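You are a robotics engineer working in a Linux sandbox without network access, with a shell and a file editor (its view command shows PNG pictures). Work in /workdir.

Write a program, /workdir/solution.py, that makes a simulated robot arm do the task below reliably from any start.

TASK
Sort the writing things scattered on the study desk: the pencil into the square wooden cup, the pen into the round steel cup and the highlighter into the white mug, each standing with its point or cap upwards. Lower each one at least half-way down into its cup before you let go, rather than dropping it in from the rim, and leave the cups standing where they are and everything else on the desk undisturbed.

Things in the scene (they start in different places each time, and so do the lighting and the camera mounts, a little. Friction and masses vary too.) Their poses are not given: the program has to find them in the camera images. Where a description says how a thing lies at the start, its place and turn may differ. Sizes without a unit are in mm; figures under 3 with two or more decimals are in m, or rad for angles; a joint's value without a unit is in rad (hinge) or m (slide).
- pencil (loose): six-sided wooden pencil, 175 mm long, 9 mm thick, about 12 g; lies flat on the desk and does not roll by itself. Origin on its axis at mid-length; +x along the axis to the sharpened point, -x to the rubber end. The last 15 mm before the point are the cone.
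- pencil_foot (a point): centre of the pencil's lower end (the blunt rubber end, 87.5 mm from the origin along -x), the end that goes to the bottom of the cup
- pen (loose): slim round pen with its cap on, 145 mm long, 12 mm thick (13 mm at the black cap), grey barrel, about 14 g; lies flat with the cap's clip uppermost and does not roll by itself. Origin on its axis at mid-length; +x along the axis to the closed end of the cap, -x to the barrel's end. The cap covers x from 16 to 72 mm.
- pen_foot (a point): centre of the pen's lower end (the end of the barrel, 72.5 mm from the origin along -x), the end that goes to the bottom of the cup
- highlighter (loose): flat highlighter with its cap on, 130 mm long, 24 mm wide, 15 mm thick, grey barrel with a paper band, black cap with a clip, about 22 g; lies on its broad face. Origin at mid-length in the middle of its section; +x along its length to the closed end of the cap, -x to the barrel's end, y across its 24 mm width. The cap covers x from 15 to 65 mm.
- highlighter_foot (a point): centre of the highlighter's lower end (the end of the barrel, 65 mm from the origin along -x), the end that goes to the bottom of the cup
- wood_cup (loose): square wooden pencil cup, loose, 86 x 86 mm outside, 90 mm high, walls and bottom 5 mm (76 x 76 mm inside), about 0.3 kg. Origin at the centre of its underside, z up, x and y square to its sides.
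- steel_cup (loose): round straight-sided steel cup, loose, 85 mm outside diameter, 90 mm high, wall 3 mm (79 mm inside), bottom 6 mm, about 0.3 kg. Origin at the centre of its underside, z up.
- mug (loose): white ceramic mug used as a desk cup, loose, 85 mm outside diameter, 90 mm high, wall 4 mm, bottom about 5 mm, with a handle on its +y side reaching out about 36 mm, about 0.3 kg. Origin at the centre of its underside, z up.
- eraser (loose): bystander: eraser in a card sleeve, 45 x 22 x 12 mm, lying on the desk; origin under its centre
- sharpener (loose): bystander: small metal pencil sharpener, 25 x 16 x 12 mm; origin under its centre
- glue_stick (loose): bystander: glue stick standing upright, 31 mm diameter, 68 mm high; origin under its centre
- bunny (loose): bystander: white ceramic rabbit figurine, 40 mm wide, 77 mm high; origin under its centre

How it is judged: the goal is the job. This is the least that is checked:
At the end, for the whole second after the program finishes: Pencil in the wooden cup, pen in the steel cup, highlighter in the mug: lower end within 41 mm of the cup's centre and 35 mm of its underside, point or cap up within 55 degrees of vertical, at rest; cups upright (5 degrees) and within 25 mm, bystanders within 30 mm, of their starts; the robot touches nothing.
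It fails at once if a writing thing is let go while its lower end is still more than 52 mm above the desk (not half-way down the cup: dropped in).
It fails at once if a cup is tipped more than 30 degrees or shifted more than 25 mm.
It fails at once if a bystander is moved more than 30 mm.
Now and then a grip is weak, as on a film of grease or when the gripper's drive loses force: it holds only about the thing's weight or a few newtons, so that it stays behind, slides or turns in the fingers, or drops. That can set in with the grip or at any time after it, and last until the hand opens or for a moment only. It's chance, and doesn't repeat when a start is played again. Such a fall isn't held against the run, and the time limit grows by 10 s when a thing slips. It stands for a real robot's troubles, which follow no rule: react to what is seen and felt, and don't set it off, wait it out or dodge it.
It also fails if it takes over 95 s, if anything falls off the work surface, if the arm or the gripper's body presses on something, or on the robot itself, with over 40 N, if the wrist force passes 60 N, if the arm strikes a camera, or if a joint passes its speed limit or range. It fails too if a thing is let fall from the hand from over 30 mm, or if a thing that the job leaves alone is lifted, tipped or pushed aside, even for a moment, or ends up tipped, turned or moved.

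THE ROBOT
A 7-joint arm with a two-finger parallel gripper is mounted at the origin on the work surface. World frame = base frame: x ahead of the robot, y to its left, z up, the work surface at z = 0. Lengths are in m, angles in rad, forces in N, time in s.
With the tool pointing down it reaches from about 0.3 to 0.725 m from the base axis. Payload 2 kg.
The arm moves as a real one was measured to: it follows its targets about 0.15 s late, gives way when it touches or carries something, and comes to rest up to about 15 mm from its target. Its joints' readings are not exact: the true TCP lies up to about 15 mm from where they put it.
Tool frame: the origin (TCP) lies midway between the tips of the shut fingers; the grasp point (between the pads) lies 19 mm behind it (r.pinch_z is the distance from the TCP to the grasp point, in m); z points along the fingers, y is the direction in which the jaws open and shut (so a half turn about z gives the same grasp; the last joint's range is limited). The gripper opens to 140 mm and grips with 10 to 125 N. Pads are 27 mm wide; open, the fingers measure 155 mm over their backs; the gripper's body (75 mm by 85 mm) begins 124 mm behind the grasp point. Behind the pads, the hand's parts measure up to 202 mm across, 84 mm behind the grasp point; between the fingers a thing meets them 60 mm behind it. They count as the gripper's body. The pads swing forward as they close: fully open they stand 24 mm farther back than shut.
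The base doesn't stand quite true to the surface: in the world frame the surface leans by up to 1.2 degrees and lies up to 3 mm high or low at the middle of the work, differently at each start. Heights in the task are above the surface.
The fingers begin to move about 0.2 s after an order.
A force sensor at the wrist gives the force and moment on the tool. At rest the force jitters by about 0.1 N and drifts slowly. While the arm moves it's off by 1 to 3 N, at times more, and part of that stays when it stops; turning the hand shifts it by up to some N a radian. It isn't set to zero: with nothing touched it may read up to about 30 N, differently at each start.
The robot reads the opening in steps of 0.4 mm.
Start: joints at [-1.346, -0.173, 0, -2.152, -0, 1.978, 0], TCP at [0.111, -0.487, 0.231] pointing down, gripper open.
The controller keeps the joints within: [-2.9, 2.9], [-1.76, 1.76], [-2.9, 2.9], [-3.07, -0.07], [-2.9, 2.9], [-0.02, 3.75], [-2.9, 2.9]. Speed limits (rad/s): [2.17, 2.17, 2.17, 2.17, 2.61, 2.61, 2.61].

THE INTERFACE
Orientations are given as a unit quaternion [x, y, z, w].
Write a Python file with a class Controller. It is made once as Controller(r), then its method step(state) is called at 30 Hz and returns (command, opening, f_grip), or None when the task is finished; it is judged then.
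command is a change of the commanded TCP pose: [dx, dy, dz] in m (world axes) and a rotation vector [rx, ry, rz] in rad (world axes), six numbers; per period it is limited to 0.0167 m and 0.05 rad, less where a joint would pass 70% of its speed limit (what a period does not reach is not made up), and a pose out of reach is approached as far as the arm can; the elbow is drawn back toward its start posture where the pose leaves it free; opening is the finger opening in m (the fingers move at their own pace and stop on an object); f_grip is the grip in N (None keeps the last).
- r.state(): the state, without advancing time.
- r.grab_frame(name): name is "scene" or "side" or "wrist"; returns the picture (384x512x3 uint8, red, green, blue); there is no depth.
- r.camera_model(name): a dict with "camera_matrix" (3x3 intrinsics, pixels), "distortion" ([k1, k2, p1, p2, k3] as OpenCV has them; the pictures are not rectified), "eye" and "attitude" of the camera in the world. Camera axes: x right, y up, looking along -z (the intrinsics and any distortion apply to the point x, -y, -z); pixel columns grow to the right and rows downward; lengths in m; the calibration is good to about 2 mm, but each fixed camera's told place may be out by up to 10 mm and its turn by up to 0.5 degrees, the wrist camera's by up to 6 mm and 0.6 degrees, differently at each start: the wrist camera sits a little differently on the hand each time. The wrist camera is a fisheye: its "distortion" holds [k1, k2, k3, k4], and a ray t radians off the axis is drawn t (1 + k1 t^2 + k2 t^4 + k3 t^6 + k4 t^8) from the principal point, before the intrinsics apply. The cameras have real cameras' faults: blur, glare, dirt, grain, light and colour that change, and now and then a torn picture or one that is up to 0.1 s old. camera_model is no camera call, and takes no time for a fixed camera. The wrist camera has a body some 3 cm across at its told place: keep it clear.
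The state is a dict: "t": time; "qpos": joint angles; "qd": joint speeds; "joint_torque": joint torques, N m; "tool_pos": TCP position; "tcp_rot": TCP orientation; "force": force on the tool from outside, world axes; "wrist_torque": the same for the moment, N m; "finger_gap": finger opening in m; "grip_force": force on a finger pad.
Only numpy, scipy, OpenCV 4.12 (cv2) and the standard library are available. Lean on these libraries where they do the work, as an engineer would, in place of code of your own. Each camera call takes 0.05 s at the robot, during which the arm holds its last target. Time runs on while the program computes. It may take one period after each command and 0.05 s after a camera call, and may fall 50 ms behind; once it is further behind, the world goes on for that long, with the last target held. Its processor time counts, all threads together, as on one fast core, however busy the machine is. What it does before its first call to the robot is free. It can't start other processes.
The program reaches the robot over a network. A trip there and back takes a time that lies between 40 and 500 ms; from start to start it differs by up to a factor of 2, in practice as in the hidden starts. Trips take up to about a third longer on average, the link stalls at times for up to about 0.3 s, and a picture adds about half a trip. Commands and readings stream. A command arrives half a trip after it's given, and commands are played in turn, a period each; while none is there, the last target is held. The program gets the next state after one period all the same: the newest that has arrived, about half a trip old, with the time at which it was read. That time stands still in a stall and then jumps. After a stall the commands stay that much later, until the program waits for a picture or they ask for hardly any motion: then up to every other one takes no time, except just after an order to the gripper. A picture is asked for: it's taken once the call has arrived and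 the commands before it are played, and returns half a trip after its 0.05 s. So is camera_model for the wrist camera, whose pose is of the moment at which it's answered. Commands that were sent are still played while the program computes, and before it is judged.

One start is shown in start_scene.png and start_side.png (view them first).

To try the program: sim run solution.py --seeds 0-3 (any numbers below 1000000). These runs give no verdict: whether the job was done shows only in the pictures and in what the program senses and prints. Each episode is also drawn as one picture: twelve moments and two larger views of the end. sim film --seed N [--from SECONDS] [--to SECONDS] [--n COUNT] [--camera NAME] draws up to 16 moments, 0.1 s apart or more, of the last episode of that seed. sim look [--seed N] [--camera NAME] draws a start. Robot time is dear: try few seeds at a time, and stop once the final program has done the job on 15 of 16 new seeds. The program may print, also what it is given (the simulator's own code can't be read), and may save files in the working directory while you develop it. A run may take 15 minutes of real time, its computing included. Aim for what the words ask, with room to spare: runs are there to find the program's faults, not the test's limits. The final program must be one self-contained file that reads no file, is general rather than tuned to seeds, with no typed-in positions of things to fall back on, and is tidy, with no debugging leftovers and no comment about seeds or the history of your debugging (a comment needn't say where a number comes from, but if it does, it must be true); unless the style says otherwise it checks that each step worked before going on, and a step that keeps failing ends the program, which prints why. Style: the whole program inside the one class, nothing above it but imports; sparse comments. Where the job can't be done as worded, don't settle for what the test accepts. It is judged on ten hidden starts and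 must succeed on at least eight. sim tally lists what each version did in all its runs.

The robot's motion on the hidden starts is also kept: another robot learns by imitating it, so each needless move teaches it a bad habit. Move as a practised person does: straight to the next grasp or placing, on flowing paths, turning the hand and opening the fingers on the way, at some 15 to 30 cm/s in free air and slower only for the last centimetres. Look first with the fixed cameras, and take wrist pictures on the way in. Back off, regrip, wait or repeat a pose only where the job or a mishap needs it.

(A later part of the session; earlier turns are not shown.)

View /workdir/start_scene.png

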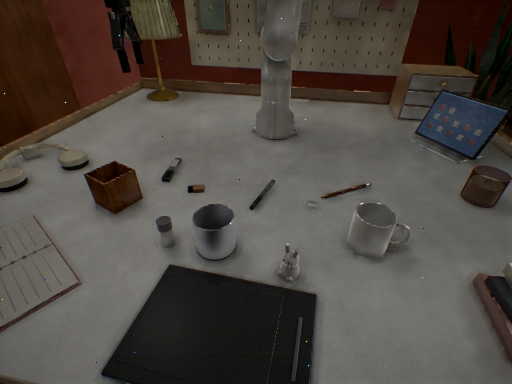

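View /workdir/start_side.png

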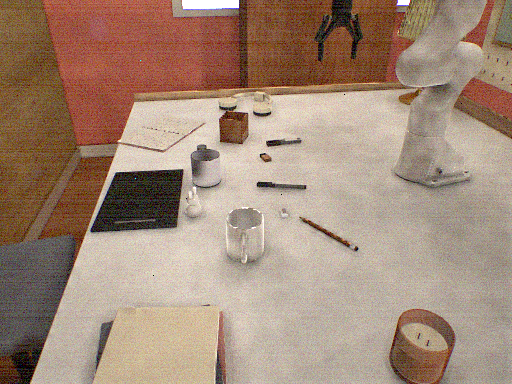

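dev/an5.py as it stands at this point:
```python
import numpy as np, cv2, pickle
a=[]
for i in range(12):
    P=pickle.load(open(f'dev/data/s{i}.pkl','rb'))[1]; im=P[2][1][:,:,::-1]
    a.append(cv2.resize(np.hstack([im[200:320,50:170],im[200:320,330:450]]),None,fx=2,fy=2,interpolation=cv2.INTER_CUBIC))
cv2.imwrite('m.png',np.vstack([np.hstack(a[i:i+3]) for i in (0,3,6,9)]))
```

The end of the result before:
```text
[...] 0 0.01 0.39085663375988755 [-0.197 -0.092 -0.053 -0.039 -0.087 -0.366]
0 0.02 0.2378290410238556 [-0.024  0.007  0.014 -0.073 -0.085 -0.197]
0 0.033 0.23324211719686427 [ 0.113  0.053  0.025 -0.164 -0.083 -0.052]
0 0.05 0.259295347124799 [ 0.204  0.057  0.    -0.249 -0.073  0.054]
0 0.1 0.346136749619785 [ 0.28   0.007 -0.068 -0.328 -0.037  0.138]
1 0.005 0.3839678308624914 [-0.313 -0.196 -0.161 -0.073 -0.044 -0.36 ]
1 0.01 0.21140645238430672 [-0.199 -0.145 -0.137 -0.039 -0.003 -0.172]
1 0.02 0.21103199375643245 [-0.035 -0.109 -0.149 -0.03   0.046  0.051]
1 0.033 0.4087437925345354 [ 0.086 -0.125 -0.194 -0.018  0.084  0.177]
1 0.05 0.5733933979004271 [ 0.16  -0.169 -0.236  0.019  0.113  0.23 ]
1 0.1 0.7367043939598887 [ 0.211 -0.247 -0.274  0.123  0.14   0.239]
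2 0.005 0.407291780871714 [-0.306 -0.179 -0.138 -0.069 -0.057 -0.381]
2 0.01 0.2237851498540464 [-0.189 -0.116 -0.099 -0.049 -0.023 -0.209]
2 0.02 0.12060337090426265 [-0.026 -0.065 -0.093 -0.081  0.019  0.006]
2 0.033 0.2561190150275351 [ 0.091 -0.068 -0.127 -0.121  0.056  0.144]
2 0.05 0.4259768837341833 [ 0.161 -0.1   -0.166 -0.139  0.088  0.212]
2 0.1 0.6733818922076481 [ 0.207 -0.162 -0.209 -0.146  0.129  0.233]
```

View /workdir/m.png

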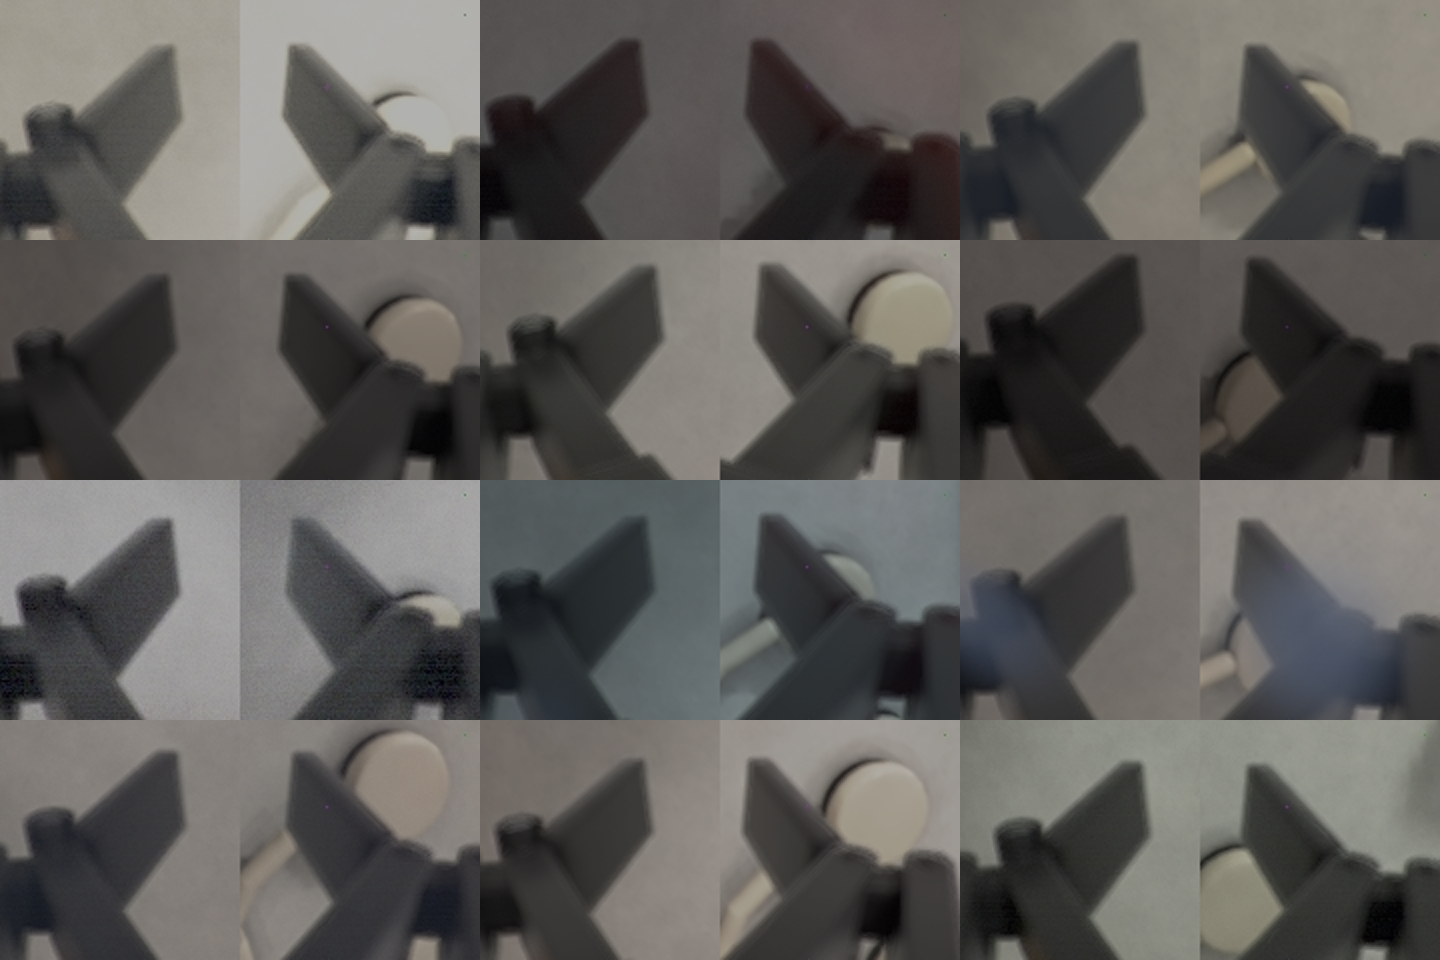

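```bash
cd /workdir; cat > dev/vis.py <<'E'
import itertools
from types import SimpleNamespace

import cv2
import numpy as np
from scipy import ndimage
from scipy.spatial.transform import Rotation


class Controller:
    UP = np.array([0.0, 0.0, 1.0])
    RIM = 0.09
    # bands: (upper end measured from the middle, darkness, orangeness), from the foot upwards
    THINGS = {
        "pencil": SimpleNamespace(
            cup="wooden cup", length=0.175, width=0.009, thick=0.009, holds=(0.125, 0.112, 0.136),
            bands=[(-0.082, 0.6, 0.05), (-0.071, 0.25, 0.0), (0.073, 0.45, 0.36), (0.082, 0.22, 0.2), (0.0875, 0.12, 0.03)]),
        "pen": SimpleNamespace(
            cup="steel cup", length=0.145, width=0.0125, thick=0.012, holds=(0.115, 0.107, 0.122),
            bands=[(-0.065, 0.68, 0.0), (0.016, 0.48, 0.0), (0.0725, 0.72, 0.0)]),
        "highlighter": SimpleNamespace(
            cup="mug", length=0.130, width=0.024, thick=0.015, holds=(0.107, 0.103, 0.111),
            bands=[(-0.052, 0.45, 0.0), (-0.008, 0.12, 0.0), (0.015, 0.45, 0.0), (0.065, 0.7, 0.0)]),
    }
    CELL = 0.002
    MAP_ORIGIN = np.array([0.15, -0.56])
    MAP_SHAPE = (330, 560)

    # ---- pictures ----

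    def make_view(self, picture, model, eye, rot, fisheye):
        """Undistort a picture and derive its colour and edge channels."""
        k, d = np.array(model["camera_matrix"], float), np.array(model["distortion"], float)
        median = cv2.medianBlur(picture, 3)
        picture = np.where(cv2.absdiff(picture, median).max(2, keepdims=True) > 70, median, picture)
        size, flat = picture.shape[1::-1], k.copy()
        if fisheye:
            size = (680, 500)
            flat[:2, 2] = (340, 250)
            maps = cv2.fisheye.initUndistortRectifyMap(k, d, np.eye(3), flat, size, cv2.CV_32FC1)
        else:
            maps = cv2.initUndistortRectifyMap(k, d, None, flat, size, cv2.CV_32FC1)
        rgb = cv2.remap(picture, *maps, cv2.INTER_LINEAR, borderMode=cv2.BORDER_REPLICATE).astype(np.float32)
        valid = cv2.remap(np.ones(picture.shape[:2], np.float32), *maps, cv2.INTER_NEAREST)
        log = np.log(cv2.GaussianBlur(rgb, (0, 0), 1.0 if fisheye else 0.7) + 10)
        gx, gy = (cv2.Sobel(log, cv2.CV_32F, i, 1 - i, scale=1 / 8) for i in (1, 0))
        xx, yy, xy = (cv2.transform(a, np.ones((1, 3))) for a in (gx * gx, gy * gy, gx * gy))
        power = xx + yy
        norm = valid / (power + 6 * np.median(power[::4, ::4]) + 2e-4)
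        edges = cv2.merge([(yy - xx) * norm, -2 * xy * norm])
        small = cv2.resize(rgb, None, fx=0.25, fy=0.25, interpolation=cv2.INTER_AREA).astype(np.uint8)
        desk = cv2.resize(cv2.medianBlur(small, 25), size).astype(np.float32)
        tint = cv2.transform((rgb + 3) / (desk + 3), np.array([[-1 / 3, -1 / 3, -1 / 3, 1], [1, 0, -1, 0]]))
        lens = flat @ (rot * [1, -1, -1]).T
        return SimpleNamespace(rgb=rgb, tint=tint, edges=edges, valid=valid, eye=eye, lens=lens, focal=k[0, 0])

    @staticmethod
    def project(view, points):
        p = (points - view.eye) @ view.lens.T
        return (p[..., :2] / np.maximum(p[..., 2:], 1e-3)).astype(np.float32)

    @staticmethod
    def sample(image, pixels):
        return cv2.remap(image, pixels, None, cv2.INTER_LINEAR)

    def from_above(self, view, image, height):
        """The picture laid on a level plane, as a map with x down the rows and y along them."""
        corner = np.append(self.MAP_ORIGIN, height) - view.eye
        warp = view.lens @ np.column_stack([[0, self.CELL, 0], [self.CELL, 0, 0], corner])
        return cv2.warpPerspective(image, warp, self.MAP_SHAPE[::-1], flags=cv2.INTER_LINEAR | cv2.WARP_INVERSE_MAP)

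    def peaks(self, score, count, spacing):
        tops = np.argwhere((score == ndimage.maximum_filter(score, int(spacing / self.CELL))) & (score > 0))
        return tops[np.argsort(-score[tuple(tops.T)])[:count]]

    def map_ring(self, near, far):
        x, y = np.indices(self.MAP_SHAPE) * self.CELL + self.MAP_ORIGIN[:, None, None]
        return (np.hypot(x, y) > near) & (np.hypot(x, y) < far) & (np.abs(np.arctan2(y, x)) < 1.0)

    def hide(self, view, points):
        hull = cv2.convexHull(self.project(view, points).round().astype(np.int32))
        cv2.fillConvexPoly(view.valid, hull, 0)
        cv2.fillConvexPoly(view.edges, hull, (0, 0))

    @staticmethod
    def climb(score, start, spans, steps, rounds=3):
        """Maximise a batched score: one grid over the spans, then ever finer ones."""
        best, steps = np.array(start, float), np.array(steps, float)
        counts = np.round(np.array(spans) / steps)
        for _ in range(rounds + 1):
            grid = best + steps * np.array(list(itertools.product(*(np.arange(-n, n + 1) for n in counts))))
            values = score(grid)
            best, counts, steps = grid[np.argmax(values)], np.minimum(counts, 1), steps / 2
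        return best, values.max()

    def edge_score(self, view, points, tangents, shifts):
        """How well an outline runs along the picture's edges, for each shift of it."""
        t = self.project(view, points + 1e-3 * tangents) - self.project(view, points)
        twice = 2 * np.arctan2(t[:, 1], t[:, 0])
        found = self.sample(view.edges, self.project(view, points + shifts[:, None]))
        return (found[..., 0] @ np.cos(twice) + found[..., 1] @ np.sin(twice)) / len(points)

    # ---- cups ----

    @staticmethod
    def cup_ring(square, yaw, inset=0.0):
        """Points around a cup's wall, with their outward normals."""
        if square:
            angles = yaw + np.repeat(np.arange(4) * np.pi / 2, 8)
            along = np.tile(np.linspace(-0.038, 0.038, 8), 4)
        else:
            angles, along = np.arange(32) * np.pi / 16, np.zeros(32)
        out = np.column_stack([np.cos(angles), np.sin(angles), np.zeros(32)])
        return out * (0.0427 - inset) + out[:, [1, 0, 2]] * [-1, 1, 0] * along[:, None], out

    def cup_outline(self, square, yaw, eye):
        """The edges of a cup at the origin that can be seen from eye."""
        ring, out = self.cup_ring(square, yaw)
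        inner = self.cup_ring(square, yaw, 0.005 if square else 0.0035)[0]
        around = np.cross(self.UP, out)
        front = ((eye - ring) * out).sum(1) > 0
        points = [ring + self.RIM * self.UP, inner + self.RIM * self.UP, ring[front]]
        tangents = [around, around, around[front]]
        for i in np.flatnonzero(front != np.roll(front, 1)):
            corner = 0.0427 * (out[i] + out[i - 1]) if square else (ring[i] + ring[i - 1]) / 2
            points.append(corner + np.linspace(0.008, 0.082, 10)[:, None] * self.UP)
            tangents.append(np.tile(self.UP, (10, 1)))
        return np.vstack(points), np.vstack(tangents)

    def fit_cup(self, view, square, base, yaw, span, yaw_span=0.0, rise=0.0):
        fits = []
        for turn in yaw + np.arange(-yaw_span, yaw_span + 1e-6, 0.06) if square else [0.0]:
            points, tangents = self.cup_outline(square, turn, view.eye - base)
            shift, score = self.climb(lambda g: self.edge_score(view, points + base, tangents, g),
                                      np.zeros(3), (span, span, rise), (0.003, 0.003, 0.004), 2)
            fits.append(SimpleNamespace(base=base + shift, yaw=turn, square=square, score=score))
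        return max(fits, key=lambda f: f.score)

    def cup_colour(self, view, cup):
        """Darkness and orangeness of a cup's near wall against the desk around it."""
        ring, out = self.cup_ring(cup.square, cup.yaw)
        ray = view.eye - cup.base
        wall = ring[out @ ray > 0.35 * np.linalg.norm(ray[:2])] + np.array([0.03, 0.05, 0.07])[:, None, None] * self.UP
        around = out * np.array([0.07, 0.09, 0.11])[:, None, None]
        wall, around = (self.sample(view.rgb, self.project(view, p + cup.base)).reshape(-1, 3) for p in (wall, around))
        ratio = (np.median(wall, 0) + 3) / (np.percentile(around, 65, axis=0) + 3)
        return np.array([1 - ratio.mean(), ratio[0] - ratio[2]])

    def rim_candidates(self, views):
        """Places where both views show a round or a square rim at the cups' height."""
        shapes = [(False, 0.0)] + [(True, yaw) for yaw in np.arange(13) * np.pi / 26]
        total = np.zeros((len(shapes),) + self.MAP_SHAPE, np.float32)
        for view in views:
            log = cv2.GaussianBlur(np.log(self.from_above(view, view.rgb, self.RIM) + 10), (0, 0), 1.0)
            gy, gx = (cv2.Sobel(log, cv2.CV_32F, i, 1 - i, scale=1 / 8) for i in (1, 0))
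            xx, yy, xy = ((a * b).sum(2) for a, b in ((gx, gx), (gy, gy), (gx, gy)))
            norm = 1 / (xx + yy + 6 * np.median(xx + yy) + 2e-4)
            fields = [np.pad(f * norm, 32) for f in (xx - yy, 2 * xy)]
            for score, (square, yaw) in zip(total, shapes):
                ring, out = self.cup_ring(square, yaw, 0.001)
                rim = np.zeros(self.MAP_SHAPE, np.float32)
                for (i, j), (c, s, _) in zip((ring[:, :2] / self.CELL).round().astype(int) + 32, out):
                    window = np.s_[i:i + rim.shape[0], j:j + rim.shape[1]]
                    rim = cv2.scaleAdd(fields[0][window], c * c - s * s, rim)
                    rim = cv2.scaleAdd(fields[1][window], 2 * c * s, rim)
                score += cv2.GaussianBlur(cv2.dilate(rim, np.ones((11, 11))), (0, 0), 2) + 0.1 * rim
        total *= self.map_ring(0.42, 0.74)
        for square, first, group, count in ((False, 0, total[:1], 6), (True, 1, total[1:], 4)):
            for i, j in self.peaks(group.max(0), count, 0.05):
                base = np.append(self.MAP_ORIGIN + self.CELL * np.array([i, j]), 0.0)
                yield square, base, shapes[first + group[:, i, j].argmax()][1]

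    def find_cups(self, views):
        found = []
        for square, base, yaw in self.rim_candidates(views):
            fits = [self.fit_cup(v, square, base, yaw, 0.018, 0.06) for v in views]
            dark, orange = np.mean([self.cup_colour(v, f) for v, f in zip(views, fits)], 0)
            weights = [max(f.score, 0.01) ** 2 for f in fits]
            found.append(SimpleNamespace(
                base=np.average([f.base for f in fits], 0, weights), yaw=np.average([f.yaw for f in fits], 0, weights),
                square=square, score=np.mean([f.score for f in fits]), dark=dark, orange=orange, fits=fits))
        self.dbg=found
        wood = max((c for c in found if c.square), key=lambda c: c.score + min(c.orange, 0.25))
        rounds = [c for c in found if not c.square and np.linalg.norm(c.base - wood.base) > 0.085]
        pairs = [p for p in itertools.combinations(rounds, 2) if np.linalg.norm(p[0].base - p[1].base) > 0.085]
        mug, steel = sorted(max(pairs, key=lambda p: p[0].score + p[1].score), key=lambda c: c.dark)
        return {"wooden cup": wood, "steel cup": steel, "mug": mug}

    def hide_cups(self, view, cups):
        for cup in cups:
            ring = self.cup_ring(cup.square, cup.yaw, -0.003)[0] + cup.base
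            self.hide(view, np.vstack([ring, ring + self.RIM * self.UP]))

    # ---- writing things ----

    @staticmethod
    def heading(yaw):
        return np.stack([np.cos(yaw), np.sin(yaw), np.zeros_like(yaw)], -1)

    def thing_score(self, view, name, centres, axes):
        """Correlation between the picture and the thing's bands of colour, for each pose."""
        thing = self.THINGS[name]
        pixel = np.linalg.norm(centres[0] - view.eye) / view.focal
        half = thing.length / 2
        along = np.arange(-half - 0.014, half + 0.014, max(0.002, 1.5 * pixel))
        ends = [-half] + [band[0] for band in thing.bands]
        colours = np.array([(0, 0)] + [band[1:] for band in thing.bands] + [(0, 0)], np.float32)
        fine = colours[np.searchsorted(ends, along[:, None] + np.linspace(-1.7, 1.7, 9) * pixel)].mean(1)
        model = (fine[:, None] * np.array([0.08, 0.85, 1, 0.85, 0.08], np.float32)[:, None]).reshape(-1, 2)
        side = np.cross(axes, centres - view.eye)
        side /= np.linalg.norm(side, axis=1, keepdims=True)
        radius = np.hypot(thing.width * np.linalg.norm(side[:, :2], axis=1), thing.thick * side[:, 2]) / 2
        across = radius[:, None] * [-1, -0.55, 0, 0.55, 1] + np.array([-2, 0, 0, 0, 2]) * pixel
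        points = (centres[:, None, None] + along[:, None, None] * axes[:, None, None]
                  + across[:, None, :, None] * side[:, None, None])
        pixels = self.project(view, points.reshape(len(centres), -1, 3))
        seen, weight = self.sample(view.tint, pixels), self.sample(view.valid, pixels)
        count = weight.sum(1) + 1e-3
        both = own = expected = 0.0
        for channel in (0, 1):
            a, b = seen[..., channel], model[:, channel]
            wa = weight * a
            both = both + wa @ b - wa.sum(1) * (weight @ b) / count
            own = own + (wa * a).sum(1) - wa.sum(1) ** 2 / count
            expected = expected + weight @ (b * b) - (weight @ b) ** 2 / count
        return both / np.sqrt((own + 0.001 * count) * expected + 1e-6) * (count / len(model)) ** 0.25

    def fit_thing(self, view, name, centre, yaw, spans, steps):
        """Fit a thing lying on the desk; searches along it, across it, its turn and its range."""
        frame = np.array([self.heading(yaw), self.heading(yaw + np.pi / 2)])

        def place(g):
            level = centre + g[:, :2] @ frame
            return level + (view.eye - level) * g[:, 3:] / (view.eye[2] - centre[2])

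        best, score = self.climb(lambda g: self.thing_score(view, name, place(g), self.heading(yaw + g[:, 2])),
                                 np.zeros(4), spans, steps)
        return SimpleNamespace(centre=place(best[None])[0], yaw=yaw + best[2], score=score)

    def line_candidates(self, view, count, near, far):
        """Centres and directions of thin dark streaks on the desk."""
        ink = np.clip(view.tint[..., 0] + np.maximum(view.tint[..., 1], 0), 0, 0.45) * view.valid
        ink = cv2.GaussianBlur(self.from_above(view, ink, 0.006), (0, 0), 1.0)
        yaws, scores = np.arange(24) * np.pi / 24, []
        for yaw in yaws:
            c, s = np.cos(yaw), np.sin(yaw)
            kernel = cv2.line(np.zeros((65, 65), np.float32), (round(32 - 31 * s), round(32 - 31 * c)),
                              (round(32 + 31 * s), round(32 + 31 * c)), 1.0)
            line = cv2.filter2D(ink, -1, kernel / kernel.sum())
            step = np.array([round(-11 * s), round(11 * c)])
            scores.append(line - np.maximum(np.roll(line, step, (0, 1)), np.roll(line, -step, (0, 1))))
        scores = np.array(scores) * self.map_ring(near, far)
        return [(self.MAP_ORIGIN + self.CELL * np.array([i, j]), yaws[scores[:, i, j].argmax()])
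                for i, j in self.peaks(scores.max(0), count, 0.07)]

    def fit_both_ways(self, view, name, xy, yaw, reach):
        centre = np.append(xy, self.THINGS[name].thick / 2)
        return [self.fit_thing(view, name, centre, yaw + flip, (0.036, reach, 0.07, 0), (0.009, 0.004, 0.07, 1))
                for flip in (0, np.pi)]

    def find_things(self, views, names, near=0.3, far=0.62):
        """Give each name the streak on the desk that all views together match best."""
        lines = []
        for view in views:
            for xy, yaw in self.line_candidates(view, 4, near, far):
                if all(np.linalg.norm(xy - p) > 0.04 or abs(np.sin(yaw - a)) > 0.3 for p, a, _ in lines):
                    lines.append((xy, yaw, view))
        options = {name: [] for name in names}
        for (xy, yaw, source), name in itertools.product(lines, names):
            own = self.fit_both_ways(source, name, xy, yaw, 0.004)
            if max(f.score for f in own) < 0.5:
                continue
            for way in own:
                fits = [way if v is source else self.fit_thing(
                    v, name, way.centre, way.yaw, (0.016, 0.02, 0, 0), (0.008, 0.004, 0.03, 1)) for v in views]
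                weights = [-np.log(1 - max(f.score, 0.3) ** 2) for f in fits]
                sure = np.array(weights) ** 3
                options[name].append(SimpleNamespace(
                    centre=np.average([f.centre for f in fits], 0, sure), yaw=np.average([f.yaw for f in fits], 0, sure),
                    evidence=sum(weights), score=max(f.score for f in fits), fits=fits))
        self.dbg2=options
        picks = [p for p in itertools.product(*options.values())
                 if all(np.linalg.norm(a.centre - b.centre) > 0.04 for a, b in itertools.combinations(p, 2))]
        return dict(zip(names, max(picks, key=lambda p: sum(t.evidence for t in p)))) if picks else {}
E
cat > dev/t1.py <<'E'
import sys,pickle,time; sys.path.insert(0,'dev')
from vis import *
cv2.setNumThreads(1)
np.set_printoptions(precision=3,suppress=True,linewidth=200)
C=Controller(); out=[]
def mv(p): return C.make_view(p[1],p[2],p[2]['eye'],Rotation.from_quat(p[2]['attitude']).as_matrix(),p[0]=='wrist')
for i in range(16):
    P=pickle.load(open(f'dev/data/s{i}.pkl','rb'))[1]
    t0=time.process_time(); V=[mv(P[0]),mv(P[1])]; t1=time.process_time()
    cups=C.find_cups(V); t2=time.process_time()
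    for k,v in enumerate(V): C.hide_cups(v,[c.fits[k] for c in cups.values()])
    th=C.find_things(V,list(C.THINGS)); t3=time.process_time()
    W=mv(P[3])
    print('seed',i,np.array([t1-t0,t2-t1,t3-t2]),'other',max([c.score for c in C.dbg if all(np.linalg.norm(c.base-d.base)>.05 for d in cups.values())]))
    im=W.rgb[:,:,::-1].astype('u1').copy()
    for n,c in cups.items():
        f=C.fit_cup(W,c.square,c.base,c.yaw,.024,.06)
        print('  ',n[:4],c.base[:2],np.array([c.fits[0].score,c.fits[1].score,c.dark,c.orange]),(c.fits[0].base-c.fits[1].base)[:2],'wr',(f.base-c.base)[:2],round(f.score,2),round(f.yaw-c.yaw,2))
        for p in C.project(W,C.cup_outline(f.square,f.yaw,W.eye-f.base)[0]+f.base): cv2.circle(im,tuple(p.astype(int)),1,{'w':(0,128,255),'s':(255,0,0),'m':(0,255,0)}[n[0]],-1)
    for n,t in th.items():
        opp=max([o.evidence for o in C.dbg2[n] if np.cos(o.yaw-t.yaw)<0 and np.linalg.norm(o.centre-t.centre)<.04]+[0])
        oth=max([o.evidence for o in C.dbg2[n] if np.linalg.norm(o.centre-t.centre)>.04]+[0])
        w=[C.fit_thing(W,n,t.centre,t.yaw+f,(.024,.024,.08,0),(.006,.003,.04,1)) for f in (0,np.pi)]
        print('  ',n[:6],t.centre[:2],np.array([f.score for f in t.fits]),np.array([t.evidence,t.evidence-opp,t.evidence-oth]),'wr',np.array([w[0].score,w[1].score]),(w[0].centre-t.centre)[:2],round(w[0].yaw-t.yaw,2),'FLIP' if w[1].score>w[0].score else '')
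        a,b=C.project(W,t.centre+np.outer([-1,1],C.heading(t.yaw))*C.THINGS[n].length/2).astype(int)
        cv2.arrowedLine(im,tuple(a),tuple(b),{'pencil':(0,128,255),'pen':(255,0,0),'highlighter':(0,255,0)}[n],1)
    out.append(im[20:340])
cv2.imwrite('m.png',np.vstack([np.hstack(out[i:i+3]) for i in range(1,16,3)]))
E
OMP_NUM_THREADS=1 python3 dev/t1.py
```

View /workdir/m.png

```text
seed 0 [0.064 0.36  2.19 ] other 0.371772
   wood [0.57  0.038] [0.811 0.724 0.584 0.297] [-0.019 -0.013] wr [ 0.026 -0.015] 0.84 0.06
   stee [ 0.533 -0.242] [ 0.819  0.901  0.402 -0.02 ] [-0.016 -0.03 ] wr [-0.009  0.008] 0.26 0.0
   mug [0.617 0.262] [0.548 0.724 0.164 0.001] [-0.019  0.   ] wr [-0.015 -0.003] 0.27 0.0
   pencil [ 0.392 -0.243] [0.884 0.923] [3.426 0.499 2.58 ] wr [0.059 0.069] [-0.006  0.026] -0.07 FLIP
   pen [0.356 0.297] [0.931 0.864] [3.391 0.935 1.674] wr [0.007 0.312] [-0.009  0.031] 0.02 FLIP
   highli [ 0.397 -0.085] [0.701 0.792] [1.666 1.666 0.047] wr [0.653 0.033] [ 0.028 -0.02 ] -0.1 
seed 1 [0.04  0.304 2.13 ] other 0.37663466
   wood [0.622 0.257] [0.8   0.771 0.532 0.321] [ 0.013 -0.012] wr [ 0.008 -0.023] 0.77 0.0
   stee [0.606 0.043] [ 0.855  0.799  0.43  -0.044] [ 0.014 -0.005] wr [ 0.013 -0.025] 0.85 0.0
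   mug [ 0.51  -0.321] [0.454 0.602 0.042 0.029] [0.016 0.   ] wr [ 0.021 -0.024] 0.2 0.0
   pencil [0.375 0.228] [0.945 0.955] [4.652 0.925 3.577] wr [0.858 0.809] [ 0.011 -0.021] 0.0 
   pen [ 0.357 -0.289] [0.806 0.902] [2.731 1.112 0.83 ] wr [0.844 0.696] [ 0.017 -0.035] -0.12 
   highli [0.457 0.074] [0.744 0.804] [ 1.847  1.411 -0.007] wr [0.741 0.22 ] [ 0.017 -0.018] -0.12 
seed 2 [0.042 0.33  2.145] other 0.32214755
   wood [0.524 0.276] [0.827 0.835 0.584 0.347] [-0.012 -0.006] wr [ 0.012 -0.022] 0.81 0.0
   stee [ 0.582 -0.299] [ 0.804  0.908  0.417 -0.005] [-0.002 -0.019] wr [-0.021  0.002] 0.38 0.0
   mug [ 0.669 -0.02 ] [0.482 0.511 0.154 0.013] [-0.006 -0.017] wr [ 0.011 -0.026] 0.42 0.0
   pencil [ 0.489 -0.044] [0.927 0.957] [4.43  0.863 2.809] wr [0.689 0.625] [ 0.002 -0.034] 0.0 
   pen [0.338 0.291] [0.771 0.942] [3.081 0.906 1.452] wr [0.86  0.749] [ 0.008 -0.029] -0.0 
   highli [ 0.351 -0.473] [0.804 0.868] [2.443 2.443 0.067] wr [0.262 0.181] [0.032 0.008] 0.04 
seed 3 [0.039 0.305 2.243] other 0.2415609
   wood [ 0.546 -0.3  ] [0.824 0.627 0.481 0.344] [0.01  0.019] wr [ 0.007 -0.026] 0.68 0.0
   stee [0.601 0.258] [0.817 0.933 0.455 0.021] [0.002 0.007] wr [ 0.016 -0.014] 0.9 0.0
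   mug [ 0.58  -0.041] [0.51  0.457 0.142 0.042] [0.011 0.015] wr [ 0.01 -0.02] 0.81 0.0
   pencil [0.464 0.045] [0.903 0.911] [3.466 0.332 1.928] wr [0.926 0.896] [ 0.009 -0.022] 0.0 
   pen [0.342 0.267] [0.88  0.913] [3.279 1.768 1.5  ] wr [0.87 0.74] [ 0.005 -0.029] 0.07 
   highli [ 0.379 -0.228] [0.84  0.815] [ 2.312  2.312 -0.219] wr [0.821 0.801] [ 0.002 -0.031] 0.12 
seed 4 [0.041 0.303 2.187] other 0.22828683
   wood [ 0.607 -0.07 ] [0.845 0.643 0.546 0.322] [-0.017 -0.014] wr [ 0.021 -0.022] 0.72 0.0
   stee [ 0.534 -0.302] [0.914 0.653 0.477 0.032] [-0.021 -0.024] wr [ 0.021 -0.025] 0.9 0.0
   mug [0.524 0.24 ] [0.638 0.309 0.254 0.012] [-0.018 -0.004] wr [ 0.022 -0.021] 0.72 0.0
   pencil [ 0.448 -0.008] [0.899 0.923] [3.562 0.413 1.29 ] wr [0.861 0.79 ] [ 0.02  -0.018] -0.01 
   pen [ 0.341 -0.291] [0.861 0.853] [2.652 0.898 1.164] wr [0.797 0.509] [ 0.016 -0.022] -0.01 
   highli [ 0.381 -0.245] [0.818 0.667] [1.695 1.695 0.054] wr [0.802 0.314] [ 0.025 -0.013] 0.12 
seed 5 [0.041 0.302 2.2  ] other 0.30275673
   wood [0.57  0.237] [0.778 0.765 0.522 0.375] [-0.005  0.003] wr [ 0.013 -0.014] 0.83 0.0
   stee [ 0.526 -0.202] [0.704 0.876 0.438 0.013] [ 0.    -0.022] wr [ 0.003 -0.026] 0.78 0.0
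   mug [0.64  0.035] [0.592 0.425 0.064 0.003] [ 0.004 -0.011] wr [ 0.013 -0.017] 0.55 0.0
   pencil [ 0.357 -0.26 ] [0.807 0.964] [3.698 0.774 2.19 ] wr [0.875 0.825] [-0.005 -0.036] -0.03 
   pen [ 0.432 -0.025] [0.951 0.96 ] [4.912 2.568 3.172] wr [0.945 0.788] [ 0.008 -0.019] 0.0 
   highli [0.341 0.29 ] [0.875 0.836] [2.653 2.653 0.471] wr [0.785 0.271] [ 0.015 -0.017] -0.04 
seed 6 [0.042 0.307 2.163] other 0.31369
   wood [ 0.593 -0.335] [0.837 0.719 0.541 0.337] [ 0.007 -0.006] wr [ 0.016 -0.026] 0.42 -0.06
   stee [0.534 0.306] [0.601 0.586 0.355 0.05 ] [ 0.001 -0.001] wr [ 0.016 -0.015] 0.58 0.0
   mug [ 0.61  -0.004] [ 0.768  0.819  0.345 -0.005] [ 0.002 -0.001] wr [ 0.019 -0.017] 0.77 0.0
   pencil [ 0.394 -0.27 ] [0.9   0.961] [4.245 0.712 2.848] wr [0.929 0.9  ] [ 0.012 -0.027] -0.04 
   pen [ 0.495 -0.037] [0.724 0.883] [2.256 0.568 0.202] wr [0.93  0.799] [ 0.017 -0.022] -0.05 
   highli [ 0.493 -0.143] [0.823 0.67 ] [1.725 1.725 0.342] wr [ 0.633 -0.024] [ 0.007 -0.021] -0.05 
seed 7 [0.041 0.326 2.303] other 0.27860594
   wood [ 0.5   -0.318] [0.795 0.783 0.578 0.355] [-0.008 -0.004] wr [ 0.008 -0.026] 0.44 0.06
   stee [0.629 0.005] [0.816 0.833 0.487 0.02 ] [-0.013  0.008] wr [ 0.022 -0.018] 0.9 0.0
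   mug [0.538 0.238] [0.659 0.481 0.226 0.025] [-0.016  0.013] wr [ 0.024 -0.016] 0.7 0.0
   pencil [ 0.383 -0.277] [0.81  0.937] [3.171 0.113 1.285] wr [0.829 0.857] [ 0.006 -0.029] -0.01 FLIP
   pen [0.36  0.287] [0.867 0.885] [2.918 0.867 0.403] wr [0.895 0.822] [ 0.022 -0.023] -0.06 
   highli [ 0.486 -0.027] [0.783 0.797] [1.961 1.961 0.085] wr [0.831 0.21 ] [ 0.014 -0.025] 0.04 
seed 8 [0.044 0.312 2.226] other 0.33736587
   wood [0.644 0.068] [0.722 0.765 0.572 0.261] [0.017 0.015] wr [ 0.016 -0.011] 0.75 0.0
   stee [0.528 0.324] [ 0.845  0.859  0.276 -0.037] [0.022 0.008] wr [ 0.01 -0.01] 0.77 0.0
   mug [ 0.55  -0.282] [ 0.587  0.405  0.104 -0.025] [0.016 0.03 ] wr [ 0.006 -0.022] 0.7 0.0
   pencil [0.489 0.028] [0.651 0.935] [2.618 0.442 1.675] wr [0.891 0.794] [0.023 0.004] -0.02 
   pen [ 0.378 -0.334] [0.633 0.951] [2.852 1.204 0.96 ] wr [0.9   0.704] [ 0.019 -0.003] -0.04 
   highli [0.372 0.219] [0.874 0.834] [2.631 2.631 0.935] wr [0.883 0.098] [ 0.009 -0.009] -0.03 
seed 9 [0.041 0.298 2.249] other 0.33802044
   wood [ 0.597 -0.267] [0.357 0.78  0.501 0.302] [-0.002 -0.025] wr [-0.016 -0.013] 0.35 0.06
   stee [0.661 0.072] [ 0.744  0.768  0.422 -0.03 ] [-0.008 -0.032] wr [ 0.012 -0.026] 0.37 0.0
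   mug [0.508 0.344] [ 0.7    0.611  0.11  -0.018] [-0.012 -0.025] wr [ 0.009 -0.025] 0.6 0.0
   pencil [ 0.362 -0.275] [0.931 0.928] [3.993 0.827 3.123] wr [0.853 0.821] [-0.    -0.029] -0.02 
   pen [0.352 0.338] [0.807 0.894] [2.664 1.381 0.477] wr [0.872 0.766] [ 0.    -0.032] 0.02 
   highli [0.299 0.391] [0.717 0.807] [ 1.776  1.776 -0.313] wr [0.684 0.471] [-0.001 -0.032] -0.04 
seed 10 [0.042 0.311 2.072] other 0.27030185
   wood [ 0.566 -0.325] [0.76  0.772 0.48  0.323] [ 0.001 -0.018] wr [-0.006  0.004] 0.29 -0.06
   stee [0.56  0.327] [ 0.912  0.824  0.446 -0.065] [-0.005  0.002] wr [ 0.02  -0.026] 0.64 0.0
   mug [ 0.625 -0.006] [0.58  0.46  0.19  0.003] [-0.003 -0.011] wr [-0.008 -0.026] 0.33 0.0
   pencil [ 0.373 -0.289] [0.908 0.92 ] [3.618 0.602 2.294] wr [0.776 0.807] [ 0.014 -0.034] -0.02 FLIP
   pen [0.39  0.211] [0.965 0.945] [4.904 2.376 2.808] wr [0.794 0.602] [ 0.017 -0.027] -0.04 
   highli [ 0.473 -0.075] [0.879 0.84 ] [2.706 2.706 0.61 ] wr [0.562 0.264] [ 0.005 -0.03 ] 0.09 
seed 11 [0.041 0.302 2.16 ] other 0.33386445
   wood [0.581 0.238] [0.77  0.799 0.632 0.328] [-0.007 -0.005] wr [ 0.011 -0.011] 0.86 0.0
   stee [ 0.599 -0.083] [0.841 0.882 0.446 0.018] [-0.013  0.003] wr [ 0.013 -0.006] 0.81 0.0
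   mug [ 0.496 -0.348] [ 0.562  0.374  0.021 -0.018] [-0.01   0.005] wr [ 0.011 -0.015] 0.69 0.0
   pencil [ 0.482 -0.016] [0.893 0.907] [3.332 0.568 1.475] wr [0.899 0.866] [ 0.012 -0.01 ] -0.01 
   pen [ 0.354 -0.288] [0.929 0.83 ] [3.16  0.886 1.484] wr [0.947 0.806] [ 0.013 -0.011] -0.05 
   highli [ 0.323 -0.347] [0.744 0.746] [ 1.618  1.618 -0.023] wr [0.783 0.44 ] [ 0.001 -0.013] -0.07 
seed 12 [0.041 0.31  2.286] other 0.3699203
   wood [ 0.678 -0.03 ] [0.821 0.785 0.507 0.311] [-0.005  0.013] wr [ 0.01  -0.019] 0.69 0.06
   stee [0.598 0.246] [ 0.762  0.866  0.339 -0.031] [0.003 0.002] wr [ 0.01  -0.017] 0.74 0.0
   mug [ 0.543 -0.218] [ 0.692  0.684 -0.092 -0.001] [-0.005  0.021] wr [ 0.006 -0.024] 0.68 0.0
   pencil [ 0.423 -0.21 ] [0.834 0.792] [2.176 0.308 1.011] wr [0.813 0.785] [-0.001 -0.027] 0.04 
   pen [0.379 0.248] [0.975 0.853] [4.323 1.626 2.751] wr [0.94  0.775] [-0.005 -0.02 ] -0.0 
   highli [0.454 0.039] [0.792 0.855] [2.303 2.303 0.547] wr [0.743 0.29 ] [ 0.006 -0.014] -0.11 
seed 13 [0.04  0.3   2.247] other 0.3072022
   wood [0.628 0.042] [0.828 0.795 0.545 0.365] [0.002 0.008] wr [ 0.018 -0.013] 0.7 0.0
   stee [0.581 0.327] [ 0.897  0.858  0.372 -0.005] [-0.002  0.008] wr [ 0.016 -0.012] 0.81 0.0
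   mug [ 0.552 -0.234] [0.502 0.461 0.054 0.002] [0.003 0.002] wr [ 0.01  -0.023] 0.72 0.0
   pencil [ 0.426 -0.221] [0.62  0.934] [2.541 0.558 0.783] wr [0.907 0.846] [ 0.011 -0.009] -0.06 
   pen [0.335 0.291] [0.926 0.868] [3.353 1.185 2.135] wr [0.891 0.79 ] [ 0.021 -0.01 ] -0.02 
   highli [0.459 0.081] [0.883 0.771] [2.414 2.414 0.596] wr [0.754 0.49 ] [ 0.01  -0.014] -0.0 
seed 14 [0.041 0.312 2.136] other 0.29228356
   wood [ 0.521 -0.334] [0.769 0.762 0.513 0.316] [-0.007  0.014] wr [ 0.007 -0.026] 0.66 0.0
   stee [0.568 0.317] [0.792 0.898 0.377 0.003] [-0.008 -0.002] wr [ 0.013 -0.025] 0.8 0.0
   mug [ 0.634 -0.054] [0.432 0.473 0.152 0.03 ] [-0.008  0.005] wr [ 0.013 -0.021] 0.54 0.0
   pencil [0.394 0.317] [0.917 0.952] [4.2   1.115 2.394] wr [0.808 0.74 ] [ 0.008 -0.025] -0.04 
   pen [ 0.357 -0.278] [0.957 0.913] [4.269 1.842 2.588] wr [0.93  0.777] [ 0.001 -0.031] -0.06 
   highli [ 0.44  -0.055] [0.834 0.84 ] [2.407 2.407 0.164] wr [0.85  0.411] [ 0.01  -0.024] 0.0 
seed 15 [0.04  0.301 2.103] other 0.2764662
   wood [0.574 0.334] [0.838 0.818 0.604 0.27 ] [ 0.005 -0.008] wr [ 0.021 -0.024] 0.82 0.0
   stee [ 0.551 -0.25 ] [ 0.829  0.847  0.35  -0.038] [ 0.014 -0.012] wr [-0.01  -0.005] 0.38 0.0
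   mug [ 0.634 -0.02 ] [0.558 0.474 0.16  0.052] [ 0.013 -0.014] wr [-0.018 -0.021] 0.32 0.0
   pencil [0.477 0.025] [0.917 0.818] [2.949 0.644 1.565] wr [0.939 0.915] [ 0.01  -0.028] -0.02 
   pen [ 0.4  -0.22] [0.938 0.955] [4.561 2.179 2.307] wr [0.116 0.199] [-0.022  0.018] 0.01 FLIP
   highli [0.358 0.288] [0.842 0.798] [ 2.251  2.251 -0.041] wr [0.677 0.579] [ 0.017 -0.022] 0.09
```

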